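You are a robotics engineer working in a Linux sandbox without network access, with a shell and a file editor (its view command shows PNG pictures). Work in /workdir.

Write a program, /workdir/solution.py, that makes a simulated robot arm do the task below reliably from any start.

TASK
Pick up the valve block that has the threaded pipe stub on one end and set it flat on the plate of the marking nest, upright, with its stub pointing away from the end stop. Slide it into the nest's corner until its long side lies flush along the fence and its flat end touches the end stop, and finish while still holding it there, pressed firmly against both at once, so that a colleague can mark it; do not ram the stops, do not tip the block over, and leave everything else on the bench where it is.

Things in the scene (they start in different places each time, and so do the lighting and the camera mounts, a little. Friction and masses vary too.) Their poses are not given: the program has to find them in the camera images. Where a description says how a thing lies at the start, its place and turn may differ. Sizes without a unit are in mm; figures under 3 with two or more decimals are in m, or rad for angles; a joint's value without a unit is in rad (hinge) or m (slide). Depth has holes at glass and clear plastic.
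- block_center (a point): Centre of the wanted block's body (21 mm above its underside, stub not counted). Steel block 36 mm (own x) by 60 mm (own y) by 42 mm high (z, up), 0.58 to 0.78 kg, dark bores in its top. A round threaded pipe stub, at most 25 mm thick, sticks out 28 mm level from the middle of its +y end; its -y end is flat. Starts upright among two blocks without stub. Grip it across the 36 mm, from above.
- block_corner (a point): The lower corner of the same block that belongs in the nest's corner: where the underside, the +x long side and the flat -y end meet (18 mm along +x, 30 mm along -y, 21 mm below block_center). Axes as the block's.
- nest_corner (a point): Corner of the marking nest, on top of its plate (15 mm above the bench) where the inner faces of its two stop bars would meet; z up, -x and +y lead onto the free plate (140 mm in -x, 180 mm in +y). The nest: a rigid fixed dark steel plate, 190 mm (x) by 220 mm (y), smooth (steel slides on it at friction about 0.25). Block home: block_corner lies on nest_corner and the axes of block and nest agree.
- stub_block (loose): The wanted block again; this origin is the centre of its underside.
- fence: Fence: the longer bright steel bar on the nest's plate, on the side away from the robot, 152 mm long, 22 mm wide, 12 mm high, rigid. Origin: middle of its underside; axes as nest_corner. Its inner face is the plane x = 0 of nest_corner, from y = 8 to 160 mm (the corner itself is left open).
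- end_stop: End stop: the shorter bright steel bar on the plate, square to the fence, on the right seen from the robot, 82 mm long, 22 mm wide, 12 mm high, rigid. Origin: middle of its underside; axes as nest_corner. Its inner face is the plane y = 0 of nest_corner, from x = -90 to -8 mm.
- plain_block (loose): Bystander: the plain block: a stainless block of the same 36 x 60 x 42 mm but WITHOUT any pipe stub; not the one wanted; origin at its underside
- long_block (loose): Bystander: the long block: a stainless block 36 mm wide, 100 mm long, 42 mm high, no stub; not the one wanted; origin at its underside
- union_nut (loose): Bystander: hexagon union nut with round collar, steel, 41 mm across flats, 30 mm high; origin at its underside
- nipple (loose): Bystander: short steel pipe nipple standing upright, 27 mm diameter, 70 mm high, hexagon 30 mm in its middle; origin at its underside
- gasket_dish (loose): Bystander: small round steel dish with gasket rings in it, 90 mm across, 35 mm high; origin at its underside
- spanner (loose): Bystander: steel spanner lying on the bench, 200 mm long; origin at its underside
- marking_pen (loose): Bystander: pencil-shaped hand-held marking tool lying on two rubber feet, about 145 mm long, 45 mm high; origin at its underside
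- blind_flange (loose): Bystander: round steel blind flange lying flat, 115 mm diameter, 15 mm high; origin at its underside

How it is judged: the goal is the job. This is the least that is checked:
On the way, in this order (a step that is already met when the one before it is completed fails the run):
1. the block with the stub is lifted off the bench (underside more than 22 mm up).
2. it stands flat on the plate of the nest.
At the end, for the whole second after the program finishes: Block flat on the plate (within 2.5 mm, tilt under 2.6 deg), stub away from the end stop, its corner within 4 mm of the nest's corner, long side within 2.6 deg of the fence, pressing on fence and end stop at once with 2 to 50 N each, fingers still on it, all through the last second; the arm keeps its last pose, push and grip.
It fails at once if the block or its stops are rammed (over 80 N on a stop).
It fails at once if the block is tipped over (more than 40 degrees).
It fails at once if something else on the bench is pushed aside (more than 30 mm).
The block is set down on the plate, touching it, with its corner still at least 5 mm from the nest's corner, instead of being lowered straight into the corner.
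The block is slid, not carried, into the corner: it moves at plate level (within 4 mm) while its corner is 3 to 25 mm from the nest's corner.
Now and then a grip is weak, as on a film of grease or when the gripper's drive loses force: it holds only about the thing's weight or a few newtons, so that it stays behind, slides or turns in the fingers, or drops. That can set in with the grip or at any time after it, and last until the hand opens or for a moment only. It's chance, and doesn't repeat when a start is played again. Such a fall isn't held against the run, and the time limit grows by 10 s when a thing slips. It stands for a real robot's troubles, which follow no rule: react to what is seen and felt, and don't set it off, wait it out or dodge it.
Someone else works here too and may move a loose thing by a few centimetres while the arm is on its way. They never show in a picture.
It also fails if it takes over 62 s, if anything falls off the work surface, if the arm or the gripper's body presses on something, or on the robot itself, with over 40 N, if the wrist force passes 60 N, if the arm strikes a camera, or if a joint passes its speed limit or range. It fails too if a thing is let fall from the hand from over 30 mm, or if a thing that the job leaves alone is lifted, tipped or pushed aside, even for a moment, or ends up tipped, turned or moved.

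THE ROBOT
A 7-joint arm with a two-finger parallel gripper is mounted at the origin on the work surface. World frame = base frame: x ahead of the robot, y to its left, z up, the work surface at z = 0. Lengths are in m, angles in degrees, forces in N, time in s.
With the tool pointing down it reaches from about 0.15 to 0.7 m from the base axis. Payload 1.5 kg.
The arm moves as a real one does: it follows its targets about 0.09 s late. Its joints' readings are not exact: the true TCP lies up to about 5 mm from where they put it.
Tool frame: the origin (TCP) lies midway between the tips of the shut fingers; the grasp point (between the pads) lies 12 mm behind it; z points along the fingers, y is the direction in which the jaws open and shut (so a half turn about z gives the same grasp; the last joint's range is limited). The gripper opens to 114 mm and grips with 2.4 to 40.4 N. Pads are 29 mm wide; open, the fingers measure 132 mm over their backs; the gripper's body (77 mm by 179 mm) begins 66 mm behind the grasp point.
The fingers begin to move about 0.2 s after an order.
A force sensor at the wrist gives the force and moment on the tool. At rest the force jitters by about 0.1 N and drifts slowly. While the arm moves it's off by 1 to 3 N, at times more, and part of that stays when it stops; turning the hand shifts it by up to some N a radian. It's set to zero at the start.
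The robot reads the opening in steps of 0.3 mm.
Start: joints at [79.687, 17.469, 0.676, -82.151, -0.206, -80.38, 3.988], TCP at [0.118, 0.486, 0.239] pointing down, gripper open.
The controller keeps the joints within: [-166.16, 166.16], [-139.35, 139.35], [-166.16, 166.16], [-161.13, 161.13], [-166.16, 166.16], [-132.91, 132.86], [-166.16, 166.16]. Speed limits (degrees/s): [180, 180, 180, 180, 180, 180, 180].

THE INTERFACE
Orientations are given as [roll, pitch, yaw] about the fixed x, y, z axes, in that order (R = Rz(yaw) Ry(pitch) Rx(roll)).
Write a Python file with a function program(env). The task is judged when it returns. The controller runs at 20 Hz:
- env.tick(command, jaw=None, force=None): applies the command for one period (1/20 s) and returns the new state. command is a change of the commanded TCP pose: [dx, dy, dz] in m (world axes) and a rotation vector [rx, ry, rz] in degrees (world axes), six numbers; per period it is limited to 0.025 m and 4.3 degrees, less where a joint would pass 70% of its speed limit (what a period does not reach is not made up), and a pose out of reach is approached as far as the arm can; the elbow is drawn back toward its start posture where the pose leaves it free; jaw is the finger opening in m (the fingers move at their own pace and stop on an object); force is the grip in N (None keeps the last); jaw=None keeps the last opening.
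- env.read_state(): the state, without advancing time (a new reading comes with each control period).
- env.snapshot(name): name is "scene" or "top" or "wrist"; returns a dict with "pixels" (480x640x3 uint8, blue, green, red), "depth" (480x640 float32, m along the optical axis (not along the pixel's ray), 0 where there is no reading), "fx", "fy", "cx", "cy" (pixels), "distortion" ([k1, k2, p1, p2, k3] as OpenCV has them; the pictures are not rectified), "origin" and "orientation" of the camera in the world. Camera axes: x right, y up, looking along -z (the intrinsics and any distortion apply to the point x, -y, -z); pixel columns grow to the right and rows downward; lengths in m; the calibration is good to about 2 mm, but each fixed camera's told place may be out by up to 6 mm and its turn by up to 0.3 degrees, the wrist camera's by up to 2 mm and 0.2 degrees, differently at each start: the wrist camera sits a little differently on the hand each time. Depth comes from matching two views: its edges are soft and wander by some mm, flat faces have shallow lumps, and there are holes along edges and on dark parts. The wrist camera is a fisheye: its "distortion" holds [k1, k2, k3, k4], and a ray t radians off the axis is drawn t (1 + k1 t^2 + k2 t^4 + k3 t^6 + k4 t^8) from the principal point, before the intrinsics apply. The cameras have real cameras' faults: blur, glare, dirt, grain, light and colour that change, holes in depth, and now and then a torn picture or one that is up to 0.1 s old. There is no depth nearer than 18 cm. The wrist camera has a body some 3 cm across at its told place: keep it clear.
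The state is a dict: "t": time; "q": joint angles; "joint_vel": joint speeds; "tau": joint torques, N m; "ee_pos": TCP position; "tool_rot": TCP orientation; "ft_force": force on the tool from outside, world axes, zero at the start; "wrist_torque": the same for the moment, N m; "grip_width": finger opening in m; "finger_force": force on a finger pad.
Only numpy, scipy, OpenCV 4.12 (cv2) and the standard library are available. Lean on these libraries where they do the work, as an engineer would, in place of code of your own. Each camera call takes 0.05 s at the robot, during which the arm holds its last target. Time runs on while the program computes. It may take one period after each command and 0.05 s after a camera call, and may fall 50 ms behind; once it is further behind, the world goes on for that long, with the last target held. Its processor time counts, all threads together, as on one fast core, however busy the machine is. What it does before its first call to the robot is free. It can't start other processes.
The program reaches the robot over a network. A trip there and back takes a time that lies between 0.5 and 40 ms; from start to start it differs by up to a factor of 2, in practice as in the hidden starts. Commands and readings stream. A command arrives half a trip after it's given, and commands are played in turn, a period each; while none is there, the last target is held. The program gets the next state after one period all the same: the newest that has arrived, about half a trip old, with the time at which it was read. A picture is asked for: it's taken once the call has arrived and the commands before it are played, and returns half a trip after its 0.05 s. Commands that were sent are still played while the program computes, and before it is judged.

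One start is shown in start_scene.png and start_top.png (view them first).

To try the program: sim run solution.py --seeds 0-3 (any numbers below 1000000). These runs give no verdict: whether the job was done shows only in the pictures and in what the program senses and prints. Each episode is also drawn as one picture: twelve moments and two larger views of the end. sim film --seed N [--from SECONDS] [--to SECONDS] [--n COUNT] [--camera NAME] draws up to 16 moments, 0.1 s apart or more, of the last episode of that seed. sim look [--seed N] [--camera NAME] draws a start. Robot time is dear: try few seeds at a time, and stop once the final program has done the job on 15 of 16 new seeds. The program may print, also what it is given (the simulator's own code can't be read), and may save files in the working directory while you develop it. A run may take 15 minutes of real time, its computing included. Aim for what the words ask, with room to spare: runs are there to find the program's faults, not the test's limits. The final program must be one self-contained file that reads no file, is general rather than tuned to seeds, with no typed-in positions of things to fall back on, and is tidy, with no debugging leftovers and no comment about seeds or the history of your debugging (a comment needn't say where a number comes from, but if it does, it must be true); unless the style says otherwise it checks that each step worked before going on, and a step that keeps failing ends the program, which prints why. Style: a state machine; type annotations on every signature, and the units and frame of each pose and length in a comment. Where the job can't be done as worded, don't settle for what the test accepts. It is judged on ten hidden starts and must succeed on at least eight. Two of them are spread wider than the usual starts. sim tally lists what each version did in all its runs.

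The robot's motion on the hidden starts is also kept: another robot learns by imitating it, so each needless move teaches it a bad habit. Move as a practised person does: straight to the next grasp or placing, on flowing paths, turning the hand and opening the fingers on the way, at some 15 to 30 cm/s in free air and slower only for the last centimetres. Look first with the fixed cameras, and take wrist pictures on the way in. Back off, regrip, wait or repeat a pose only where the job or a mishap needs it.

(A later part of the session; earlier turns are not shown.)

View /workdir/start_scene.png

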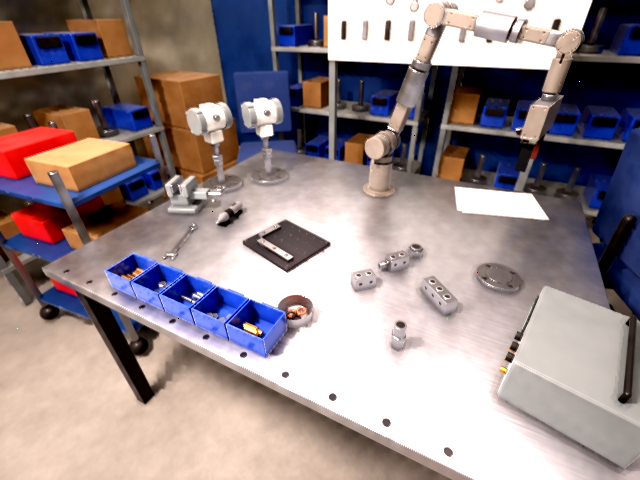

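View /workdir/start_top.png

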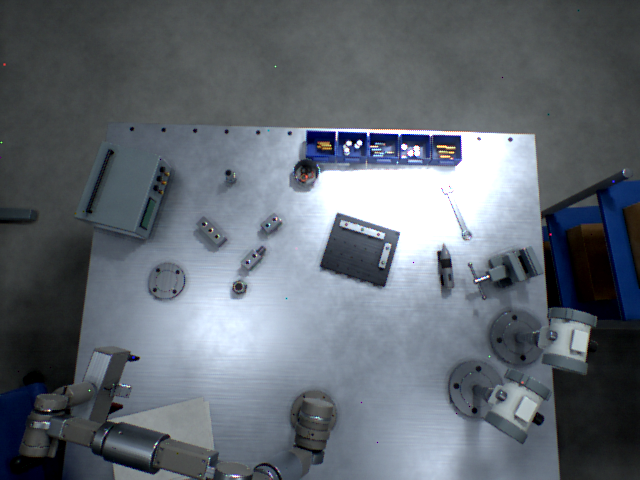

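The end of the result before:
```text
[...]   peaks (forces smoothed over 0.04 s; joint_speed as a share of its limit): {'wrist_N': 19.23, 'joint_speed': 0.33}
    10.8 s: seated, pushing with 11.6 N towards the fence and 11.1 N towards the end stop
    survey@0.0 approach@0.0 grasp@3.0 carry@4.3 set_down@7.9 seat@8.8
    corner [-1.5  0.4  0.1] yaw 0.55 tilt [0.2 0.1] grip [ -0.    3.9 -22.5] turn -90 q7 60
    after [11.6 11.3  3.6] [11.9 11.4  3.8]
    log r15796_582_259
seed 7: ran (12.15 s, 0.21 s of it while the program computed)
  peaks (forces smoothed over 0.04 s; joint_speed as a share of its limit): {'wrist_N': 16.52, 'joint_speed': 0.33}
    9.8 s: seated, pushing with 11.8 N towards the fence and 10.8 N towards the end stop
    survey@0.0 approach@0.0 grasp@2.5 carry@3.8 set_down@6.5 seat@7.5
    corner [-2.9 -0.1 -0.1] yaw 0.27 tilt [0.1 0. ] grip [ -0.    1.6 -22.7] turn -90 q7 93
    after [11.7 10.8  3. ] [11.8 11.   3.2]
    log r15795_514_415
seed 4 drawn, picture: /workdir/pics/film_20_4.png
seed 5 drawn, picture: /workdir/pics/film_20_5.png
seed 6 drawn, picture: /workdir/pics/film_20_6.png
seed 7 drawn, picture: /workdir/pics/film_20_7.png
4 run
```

```bash
cd /workdir; python3 dev/show.py 15795_502 2.2 4.6 2;python3 dev/show.py 15795_502 6.2 11 1; cp pics/a.png pics/b.png; python3 dev/show.py 15795_514 6 8.6 2
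```

View /workdir/pics/a.png

View /workdir/pics/b.png

```text
2.33 approa v 27 [-308.4  466.2  132.8] [-34.4  -0.7  -0.1] F [ 1.6  2.5 -2.0] off [1.6 0.4 2.9] 70.0 0
2.43 approa v 20 [-296.8  465.6  132.7] [-38.5  -0.2   0.3] F [0.8 2.6 0.3] off [1.6 0.2 2.9] 70.0 0
2.53 approa v 25 [-275.6  458.6  124.9] [-44.1  -0.1   0.2] F [-0.8  3.5  0.7] off [1.3 0.4 2.9] 70.0 0
2.63 approa v 21 [-257.3  448.1  115.8] [-47.4  -0.5   0.1] F [1.3 2.0 1.3] off [1.3 0.4 3.0] 70.0 0
2.73 approa v 10 [-250.3  447.3  106.6] [-48.4  -0.2   0.3] F [ 1.2  4.3 -0.1] off [ 1.8 -0.1  2.9] 70.0 0
2.89 grasp  v  3 [-246.7  447.9  100.4] [-49.0  -0.2   0.4] F [0.6 4.1 0.8] off [ 1.9 -0.3  2.9] 70.0 0
2.99 grasp  v  4 [-245.0  450.0   98.2] [-48.9  -0.2   0.2] F [0.8 4.2 0.1] off [ 2.0 -0.3  2.8] 70.0 0
3.09 grasp  v  5 [-244.0  451.1   94.2] [-48.8  -0.1  -0.0] F [ 0.6  3.5 -0.2] off [ 2.2 -0.3  2.8] 70.0 0
3.19 grasp  v 10 [-244.6  450.8   85.3] [-48.8  -0.2   0.0] F [2.0 4.0 0.8] off [ 2.3 -0.2  2.8] 70.0 0
3.29 grasp  v 14 [-244.8  450.0   72.1] [-48.8  -0.2   0.1] F [1.7 4.1 0.7] off [ 2.3 -0.0  2.8] 70.0 0
3.39 grasp  v 16 [-244.6  449.2   56.5] [-48.9  -0.2   0.2] F [2.0 4.2 0.6] off [2.3 0.1 2.8] 70.0 0
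3.49 grasp  v 15 [-244.7  448.8   41.4] [-48.9  -0.3   0.2] F [ 0.7  4.2 -0.2] off [2.3 0.2 2.8] 70.0 0
3.59 grasp  v 11 [-244.8  448.5   29.5] [-48.9  -0.3   0.3] F [1.3 4.6 0.1] off [2.4 0.2 2.8] 70.0 0
3.69 grasp  v  6 [-244.8  448.2   22.7] [-49.0  -0.3   0.3] F [ 0.7  3.5 -0.4] off [2.4 0.2 2.8] 70.0 0
3.79 grasp  v  1 [-244.5  448.0   20.4] [-49.0  -0.3   0.3] F [0.8 4.0 0.3] off [2.4 0.2 2.8] 63.8 0
3.89 grasp  v  1 [-244.5  447.6   19.2] [-49.0  -0.3   0.3] F [ 0.6  3.6 -0.1] off [2.4 0.2 2.8] 53.2 0
3.99 grasp  v  2 [-245.2  446.7   18.1] [-49.1  -0.5   0.5] F [ 1.3  2.0 -0.1] off [2.4 0.2 2.8] 41.8 0
4.09 grasp  v  2 [-246.2  445.1   17.7] [-48.8  -0.5   0.8] F [0.2 3.7 0.1] off [2.4 0.2 2.8] 36.0 40
4.25 carry  v  0 [-245.5  445.3   17.8] [-49.0  -0.4   0.7] F [ 0.2  3.1 -3.0] off [2.4 0.2 2.8] 36.0 40
4.35 carry  v  2 [-245.1  446.4   18.0] [-49.0  -0.4   0.5] F [ 0.8  3.4 -7.7] off [2.5 0.1 2.6] 36.0 40
4.45 carry  v  5 [-244.6  447.8   21.0] [-48.9  -0.3   0.3] F [ 2.0  4.1 -7.4] off [2.5 0.0 2.5] 36.0 40
4.55 carry  v 11 [-248.4  445.2   28.8] [-49.0  -0.5   0.9] F [ 0.4  4.4 -9.3] off [2.6 0.0 2.4] 36.0 40
6.21 carry  v 27 [-90.4 146.8  83.4] [42.4 -0.2 -0.3] F [-0.5  2.9 -7.3] off [ 3.0 -0.3  3.2] 36.0 40
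6.26 carry  v 28 [-83.8 134.6  83.5] [46.1 -0.2 -0.4] F [-0.9  1.1 -7.0] off [ 2.9 -0.3  3.2] 36.0 40
6.31 carry  v 27 [-77.5 122.4  83.5] [49.9 -0.2 -0.4] F [-1.0  0.0 -7.7] off [ 2.9 -0.3  3.3] 36.0 40
6.36 carry  v 27 [-71.3 110.2  83.5] [53.5 -0.2 -0.4] F [-2.3  0.2 -7.6] off [ 2.9 -0.3  3.3] 36.0 40
6.41 carry  v 27 [-65.3  98.1  83.5] [57.0 -0.1 -0.4] F [ 1.7  1.4 -7.4] off [ 2.9 -0.3  3.3] 36.0 40
6.46 carry  v 27 [-59.4  86.1  83.5] [60.2 -0.1 -0.5] F [-0.8 -0.7 -8.4] off [ 2.8 -0.3  3.3] 36.0 40
6.51 carry  v 27 [-53.6  73.7  83.4] [62.9 -0.3 -0.6] F [-0.4  1.4 -8.7] off [ 2.8 -0.3  3.4] 36.0 40
6.56 carry  v 26 [-48.6  61.9  83.6] [65.4 -0.5 -0.6] F [ 1.7 -0.6 -6.9] off [ 2.8 -0.4  3.4] 36.0 40
6.61 carry  v 18 [-45.5  53.3  83.8] [67.4 -0.6 -0.6] F [ 0.1 -1.5 -6.9] off [ 2.7 -0.4  3.4] 36.0 40
6.72 carry  v  9 [-41.0  44.7  83.4] [70.0 -0.5 -0.6] F [ 0.9 -1.2 -7.4] off [ 2.7 -0.5  3.5] 36.0 40
6.77 set_do v  0 [-41.1  44.7  83.5] [70.7 -0.3 -0.4] F [-0.1  0.2 -6.8] off [ 2.7 -0.5  3.5] 36.0 40
6.82 set_do v  2 [-41.4  45.3  83.0] [71.6 -0.1 -0.2] F [-1.4  0.6 -6.7] off [ 2.7 -0.5  3.5] 36.0 40
6.87 set_do v  4 [-40.0  45.6  81.8] [72.1 -0.1 -0.2] F [-0.3  0.5 -6.9] off [ 2.7 -0.5  3.5] 36.0 40
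6.92 set_do v  5 [-38.1  45.8  80.1] [72.6 -0.1 -0.4] F [ 0.2  0.3 -5.9] off [ 2.7 -0.5  3.5] 36.0 40
6.97 set_do v  7 [-36.6  47.2  77.4] [72.9 -0.1 -0.5] F [ 1.3 -1.1 -5.9] off [ 2.7 -0.5  3.5] 36.0 40
7.02 set_do v 10 [-35.6  50.9  73.9] [73.2  0.1 -0.6] F [ 1.2  0.6 -6.1] off [ 2.7 -0.5  3.5] 36.0 40
7.07 set_do v 12 [-34.7  54.7  69.4] [73.6  0.3 -0.6] F [-0.5 -1.1 -5.4] off [ 2.7 -0.5  3.5] 36.0 40
7.12 set_do v 14 [-33.8  58.5  63.3] [73.9  0.5 -0.7] F [ 0.5  1.0 -7.5] off [ 2.7 -0.5  3.5] 36.0 40
7.17 set_do v 14 [-33.1  61.1  56.7] [74.2  0.4 -0.8] F [ 0.3 -0.6 -7.1] off [ 2.7 -0.5  3.5] 36.0 40
7.22 set_do v 13 [-33.0  62.9  50.5] [74.0  0.6 -0.8] F [ 1.1  1.9 -7.7] off [ 2.7 -0.5  3.5] 36.0 40
7.27 set_do v 11 [-34.4  61.4  45.2] [73.9  0.5 -0.6] F [-0.1  1.4 -6.6] off [ 2.7 -0.5  3.5] 36.0 40
7.32 set_do v 11 [-36.1  58.9  40.7] [73.9  0.4 -0.3] F [ 1.3 -0.2 -6.4] off [ 2.7 -0.5  3.5] 36.0 40
7.37 set_do v  8 [-37.8  57.0  37.4] [73.7  0.4 -0.0] F [-0.5  0.0 -7.3] off [ 2.7 -0.5  3.5] 36.0 40
7.42 set_do v  6 [-38.2  55.3  35.3] [73.5  0.4 -0.0] F [-0.7  0.7 -7.8] off [ 2.7 -0.5  3.5] 36.0 40
7.47 set_do v  5 [-37.2  53.4  34.2] [73.4  0.3 -0.2] F [ 0.0  0.7 -6.8] off [ 2.7 -0.5  3.5] 36.0 40
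7.52 set_do v  4 [-36.4  51.9  33.7] [73.4  0.2 -0.3] F [-0.2 -0.7 -6.5] off [ 2.7 -0.5  3.5] 36.0 40
7.57 set_do v  2 [-36.0  51.4  33.1] [73.3  0.1 -0.4] F [ 0.1 -0.4 -6.2] off [ 2.7 -0.5  3.5] 36.0 40
7.62 set_do v  1 [-35.9  51.4  32.8] [73.3  0.1 -0.4] F [-0.2 -0.7 -4.0] off [ 2.7 -0.5  3.5] 36.0 40
7.67 set_do v  0 [-35.9  51.6  32.7] [73.3  0.0 -0.4] F [-0.2 -0.1 -1.5] off [ 2.7 -0.5  3.5] 36.0 40
7.72 seat   v  0 [-35.9  51.7  32.6] [73.3  0.0 -0.4] F [-0.5 -0.3  1.1] off [ 2.7 -0.5  3.5] 36.0 40
7.77 seat   v  0 [-36.0  51.6  32.6] [73.4 -0.1 -0.3] F [-0.7 -0.5  5.1] off [ 2.7 -0.5  3.5] 36.0 40
7.82 seat   v  0 [-35.9  51.6  32.6] [73.5 -0.1 -0.2] F [-1.8 -0.4  6.9] off [ 2.7 -0.5  3.5] 36.0 40
7.87 seat   v  0 [-35.9  51.6  32.6] [73.5 -0.0 -0.1] F [-2.3 -0.0  7.4] off [ 2.7 -0.5  3.5] 36.0 40
7.92 seat   v  0 [-35.7  51.6  32.7] [73.5  0.1  0.0] F [-3.2  0.6  7.1] off [ 2.7 -0.5  3.5] 36.0 40
7.97 seat   v  2 [-34.6  51.5  32.7] [73.6  0.2 -0.0] F [-2.5  1.0  5.2] off [ 2.7 -0.5  3.5] 36.0 40
8.02 seat   v  3 [-33.1  51.4  32.7] [73.6  0.2 -0.1] F [-1.8  0.4  4.4] off [ 2.7 -0.5  3.5] 36.0 40
8.07 seat   v  2 [-32.2  51.4  32.7] [73.7  0.3 -0.0] F [-2.3  0.0  4.5] off [ 2.7 -0.5  3.5] 36.0 40
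8.12 seat   v  2 [-31.0  51.3  32.7] [73.8  0.3  0.0] F [-2.6  0.5  5.0] off [ 2.7 -0.5  3.5] 36.0 40
8.17 seat   v  4 [-29.2  50.9  32.7] [73.9  0.3 -0.1] F [-1.6 -0.1  4.7] off [ 2.7 -0.5  3.5] 36.0 40
8.22 seat   v  2 [-28.1  50.6  32.7] [73.9  0.2 -0.1] F [-1.9  0.6  4.9] off [ 2.7 -0.5  3.5] 36.0 40
8.27 seat   v  2 [-27.2  50.4  32.7] [74.1  0.2  0.0] F [-2.6  0.7  5.5] off [ 2.7 -0.5  3.5] 36.0 40
8.32 seat   v  3 [-25.9  50.2  32.7] [74.0  0.2 -0.0] F [-2.0  2.3  4.9] off [ 2.7 -0.5  3.5] 36.0 40
8.37 seat   v  4 [-24.4  49.2  32.6] [74.1  0.2 -0.1] F [-1.9  1.6  4.1] off [ 2.7 -0.5  3.5] 36.0 40
8.42 seat   v  3 [-23.3  48.3  32.6] [74.1  0.1 -0.1] F [-2.3  1.6  3.8] off [ 2.7 -0.5  3.5] 36.0 40
8.47 seat   v  3 [-22.2  47.2  32.6] [74.1  0.1 -0.0] F [-2.3  2.3  4.1] off [ 2.7 -0.5  3.5] 36.0 40
8.52 seat   v  3 [-21.1  45.8  32.6] [74.2  0.1 -0.0] F [-2.4  1.4  3.5] off [ 2.7 -0.5  3.5] 36.0 40
8.57 seat   v  3 [-20.1  44.5  32.6] [74.6  0.0  0.0] F [-2.1  1.8  3.3] off [ 2.7 -0.5  3.5] 36.0 40
8.62 seat   v  4 [-19.0  43.0  32.6] [74.4 -0.0  0.0] F [-1.1  1.8  3.3] off [ 2.7 -0.5  3.5] 36.0 40
8.67 seat   v  4 [-17.8  41.4  32.6] [74.3 -0.0  0.0] F [-0.6  2.4  3.2] off [ 2.7 -0.5  3.5] 36.0 40
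8.72 seat   v  3 [-17.4  40.0  32.6] [73.7  0.0  0.1] F [-2.2  3.1  4.0] off [ 2.7 -0.5  3.5] 36.0 40
8.77 seat   v  2 [-17.4  38.8  32.7] [73.7  0.1  0.3] F [-3.4  3.6  5.0] off [ 2.7 -0.5  3.5] 36.0 40
8.82 seat   v  2 [-17.4  37.8  32.7] [73.7  0.2  0.4] F [-5.2  4.1  6.1] off [ 2.7 -0.5  3.5] 36.0 40
8.87 seat   v  2 [-17.3  36.7  32.7] [73.7  0.2  0.5] F [-6.3  4.1  6.6] off [ 2.7 -0.5  3.5] 36.0 40
8.92 seat   v  2 [-17.3  35.8  32.8] [73.7  0.3  0.6] F [-7.3  4.8  6.7] off [ 2.7 -0.5  3.5] 36.0 40
8.97 seat   v  2 [-17.3  35.0  32.8] [73.7  0.3  0.7] F [-7.5  5.0  6.9] off [ 2.7 -0.5  3.5] 36.0 40
9.02 seat   v  2 [-17.3  34.1  32.8] [73.7  0.3  0.7] F [-8.7  4.6  6.6] off [ 2.7 -0.5  3.5] 36.0 40
9.07 seat   v  0 [-17.3  34.1  32.8] [73.7  0.4  0.7] F [-9.2  5.9  6.5] off [ 2.7 -0.5  3.5] 36.0 40
9.12 seat   v  0 [-17.3  34.1  32.8] [73.7  0.5  0.7] F [-9.0  6.2  6.5] off [ 2.7 -0.5  3.5] 36.0 40
9.17 seat   v  0 [-17.3  34.1  32.8] [73.7  0.5  0.6] F [-10.0   7.1   7.4] off [ 2.7 -0.5  3.5] 36.0 40
9.22 seat   v  0 [-17.3  34.1  32.8] [73.7  0.6  0.6] F [-10.7   8.0   8.1] off [ 2.7 -0.5  3.5] 36.0 40
9.27 seat   v  0 [-17.3  34.1  32.8] [73.7  0.6  0.6] F [-11.6   8.8   8.9] off [ 2.7 -0.5  3.5] 36.0 40
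9.32 seat   v  0 [-17.3  34.1  32.8] [73.7  0.7  0.5] F [-12.7   9.9   9.9] off [ 2.7 -0.5  3.5] 36.0 40
9.37 seat   v  0 [-17.3  34.1  32.8] [73.7  0.7  0.5] F [-13.6  10.6  10.0] off [ 2.7 -0.5  3.5] 36.0 40
9.42 seat   v  0 [-17.3  34.1  32.8] [73.7  0.7  0.4] F [-13.8  10.9   8.9] off [ 2.7 -0.5  3.5] 36.0 40
9.47 seat   v  0 [-17.3  34.0  32.8] [73.7  0.6  0.3] F [-13.2  10.8   7.8] off [ 2.7 -0.5  3.5] 36.0 40
9.52 seat   v  0 [-17.3  34.0  32.8] [73.7  0.5  0.2] F [-12.4  10.6   6.4] off [ 2.7 -0.5  3.5] 36.0 40
9.57 seat   v  0 [-17.3  34.0  32.8] [73.7  0.4  0.1] F [-12.1  10.4   5.5] off [ 2.7 -0.5  3.5] 36.0 40
9.62 seat   v  0 [-17.3  34.0  32.7] [73.7  0.3  0.0] F [-11.5  10.4   4.7] off [ 2.7 -0.5  3.5] 36.0 40
9.67 seat   v  0 [-17.3  34.0  32.7] [73.7  0.2 -0.0] F [-11.2  10.6   4.4] off [ 2.7 -0.5  3.5] 36.0 40
9.72 seat   v  0 [-17.4  34.0  32.7] [73.7  0.2 -0.0] F [-11.3  10.8   4.1] off [ 2.7 -0.5  3.5] 36.0 40
9.77 seat   v  0 [-17.4  34.0  32.7] [73.7  0.2 -0.0] F [-11.2  10.8   3.8] off [ 2.7 -0.5  3.5] 36.0 40
9.82 seat   v  0 [-17.4  34.0  32.7] [73.7  0.2 -0.0] F [-10.9  10.8   3.6] off [ 2.7 -0.5  3.5] 36.0 40
9.87 seat   v  0 [-17.4  34.0  32.7] [73.7  0.1 -0.0] F [-10.7  10.9   3.2] off [ 2.7 -0.5  3.5] 36.0 40
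9.92 seat   v  0 [-17.4  34.0  32.7] [73.7  0.1 -0.0] F [-10.5  10.9   2.8] off [ 2.7 -0.5  3.5] 36.0 40
9.97 seat   v  0 [-17.4  34.0  32.7] [73.7  0.1 -0.0] F [-10.3  11.0   2.6] off [ 2.7 -0.5  3.5] 36.0 40
10.02 after  v  0 [-17.4  34.0  32.7] [73.7  0.1 -0.1] F [-10.2  11.1   2.2] off [ 2.7 -0.5  3.5] 36.0 40
10.07 after  v  0 [-17.4  34.0  32.7] [73.7  0.1 -0.1] F [-10.1  11.0   2.0] off [ 2.7 -0.5  3.5] 36.0 40
10.12 after  v  0 [-17.4  34.0  32.7] [73.7  0.1 -0.1] F [-9.8 11.1  1.8] off [ 2.7 -0.5  3.5] 36.0 40
10.17 after  v  0 [-17.4  34.0  32.7] [73.7  0.1 -0.1] F [-9.7 11.1  1.6] off [ 2.7 -0.5  3.5] 36.0 40
10.22 after  v  0 [-17.4  34.0  32.7] [73.7  0.1 -0.1] F [-9.5 11.1  1.4] off [ 2.7 -0.5  3.5] 36.0 40
10.27 after  v  0 [-17.4  34.0  32.7] [73.7  0.1 -0.1] F [-9.4 11.0  1.1] off [ 2.7 -0.5  3.5] 36.0 40
10.32 after  v  0 [-17.4  34.0  32.7] [73.7  0.1 -0.1] F [-9.2 11.0  0.9] off [ 2.7 -0.5  3.5] 36.0 40
10.37 after  v  0 [-17.4  34.0  32.7] [73.7  0.1 -0.1] F [-9.0 11.0  0.8] off [ 2.7 -0.5  3.5] 36.0 40
10.42 after  v  0 [-17.4  34.0  32.7] [73.7  0.1 -0.1] F [-8.9 11.0  0.5] off [ 2.7 -0.5  3.5] 36.0 40
10.47 after  v  0 [-17.4  34.0  32.7] [73.7  0.1 -0.1] F [-8.7 10.8  0.4] off [ 2.7 -0.5  3.5] 36.0 40
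10.52 after  v  0 [-17.4  34.0  32.7] [73.7  0.1 -0.1] F [-8.6 10.8  0.2] off [ 2.7 -0.5  3.5] 36.0 40
10.57 after  v  0 [-17.4  34.0  32.7] [73.7  0.0 -0.1] F [-8.3 10.9  0.0] off [ 2.7 -0.5  3.5] 36.0 40
10.62 after  v  0 [-17.4  34.0  32.7] [73.7  0.0 -0.1] F [-8.3 10.8 -0.2] off [ 2.7 -0.5  3.5] 36.0 40
10.67 after  v  0 [-17.4  34.0  32.7] [73.7  0.0 -0.1] F [-8.1 10.8 -0.3] off [ 2.7 -0.5  3.5] 36.0 40
10.72 after  v  0 [-17.4  34.0  32.7] [73.7  0.0 -0.1] F [-8.0 10.6 -0.5] off [ 2.7 -0.5  3.5] 36.0 40
10.77 after  v  0 [-17.4  34.0  32.7] [73.7  0.0 -0.1] F [-7.8 10.6 -1.1] off [ 2.7 -0.5  3.5] 36.0 40
10.82 after  v  0 [-17.4  34.0  32.7] [73.7  0.0 -0.1] F [-7.8 10.6 -1.3] off [ 2.7 -0.5  3.5] 36.0 40
10.87 after  v  0 [-17.4  34.0  32.7] [73.7  0.0 -0.1] F [-7.9 10.7 -1.4] off [ 2.7 -0.5  3.5] 36.0 40
10.92 after  v  0 [-17.4  34.0  32.7] [73.7  0.0 -0.1] F [-7.7 10.7 -1.8] off [ 2.7 -0.5  3.5] 36.0 40
10.97 after  v  0 [-17.4  34.0  32.7] [73.7  0.0 -0.2] F [-7.5 10.6 -1.9] off [ 2.7 -0.5  3.5] 36.0 40
6.09 carry  v 28 [-70.3 143.2  85.8] [-80.7   0.2   0.0] F [-1.9 -2.9 -7.5] off [ 3.9 -0.3  2.0] 36.0 40
6.19 carry  v 27 [-64.7 116.7  85.8] [-86.3   0.2   0.4] F [-2.8 -2.2 -6.7] off [ 3.9 -0.3  2.1] 36.0 40
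6.29 carry  v 27 [-56.1  91.3  85.9] [-91.7   0.2   0.2] F [-3.8 -1.9 -5.6] off [ 3.8 -0.3  2.3] 36.0 40
6.39 carry  v 20 [-48.0  69.3  86.4] [-96.4  -0.0  -0.1] F [-0.4 -3.2 -6.8] off [ 3.8 -0.3  2.4] 36.0 40
6.54 carry  v 11 [-43.8  51.6  85.7] [-99.7  -0.2   0.1] F [-1.7 -3.7 -7.3] off [ 3.7 -0.3  2.6] 36.0 40
6.64 set_do v  3 [-43.5  52.1  83.0] [-100.5    0.3    0.3] F [-1.6 -1.3 -6.4] off [ 3.7 -0.3  2.6] 36.0 40
6.74 set_do v  4 [-42.4  52.9  79.8] [-100.4    0.3    0.6] F [-3.1 -2.7 -6.0] off [ 3.7 -0.3  2.6] 36.0 40
6.84 set_do v  9 [-38.6  54.1  72.9] [-100.3    0.2    0.5] F [-2.4 -2.6 -7.1] off [ 3.7 -0.3  2.6] 36.0 40
6.94 set_do v 12 [-32.7  54.8  63.4] [-100.1    0.1   -0.3] F [-0.3 -2.8 -6.5] off [ 3.7 -0.3  2.6] 36.0 40
7.04 set_do v 13 [-36.3  54.7  51.8] [-100.2    0.2    0.3] F [-3.4 -1.2 -6.5] off [ 3.7 -0.3  2.6] 36.0 40
7.14 set_do v  9 [-38.7  53.3  42.1] [-100.1    0.2    0.7] F [-3.2 -2.4 -7.9] off [ 3.7 -0.3  2.6] 36.0 40
7.24 set_do v  4 [-36.2  52.3  37.8] [-100.2    0.1    0.3] F [-2.3 -1.9 -6.8] off [ 3.7 -0.3  2.6] 36.0 40
7.34 set_do v  3 [-36.3  51.3  35.9] [-100.3    0.1    0.3] F [-2.1 -1.8 -6.7] off [ 3.7 -0.3  2.6] 36.0 40
7.44 set_do v  1 [-37.3  50.6  34.3] [-100.6    0.2    0.5] F [-2.3 -1.5 -4.2] off [ 3.7 -0.3  2.6] 36.0 40
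7.54 seat   v  0 [-37.2  50.6  34.1] [-100.4    0.1    0.6] F [-4.2 -1.8  8.6] off [ 3.7 -0.3  2.6] 36.0 40
7.64 seat   v  0 [-36.8  50.7  34.2] [-99.7  -0.0   0.4] F [-3.9 -2.1  6.7] off [ 3.7 -0.3  2.6] 36.0 40
7.74 seat   v  0 [-36.6  50.7  34.2] [-99.7   0.1   0.4] F [-4.5 -0.8  6.1] off [ 3.7 -0.3  2.6] 36.0 40
7.84 seat   v  2 [-35.6  50.0  34.2] [-100.2    0.2    0.3] F [-3.8 -0.0  6.5] off [ 3.7 -0.3  2.6] 36.0 40
7.94 seat   v  2 [-34.1  48.2  34.2] [-100.3    0.2    0.2] F [-3.8  0.2  5.1] off [ 3.7 -0.3  2.6] 36.0 40
8.04 seat   v  3 [-32.1  46.0  34.3] [-100.2    0.1    0.1] F [-3.6 -0.2  2.0] off [ 3.7 -0.3  2.6] 36.0 40
8.14 seat   v  5 [-29.2  42.5  34.5] [-100.2   -0.1   -0.1] F [-3.1 -0.8 -3.8] off [ 3.7 -0.3  2.6] 36.0 40
8.24 seat   v  5 [-26.7  38.7  34.6] [-100.3   -0.2   -0.2] F [-2.5 -2.3 -6.1] off [ 3.7 -0.3  2.6] 36.0 40
8.34 seat   v  4 [-23.3  35.9  34.5] [-100.3   -0.1   -0.3] F [-2.4 -1.7 -4.2] off [ 3.7 -0.3  2.6] 36.0 40
8.44 seat   v  1 [-21.2  34.5  34.3] [-100.4    0.0   -0.2] F [-5.1 -0.5  1.3] off [ 3.7 -0.3  2.6] 36.0 40
8.54 seat   v  0 [-21.1  34.5  34.2] [-100.4    0.3    0.3] F [-9.4  1.4  6.9] off [ 3.7 -0.3  2.6] 36.0 40
```

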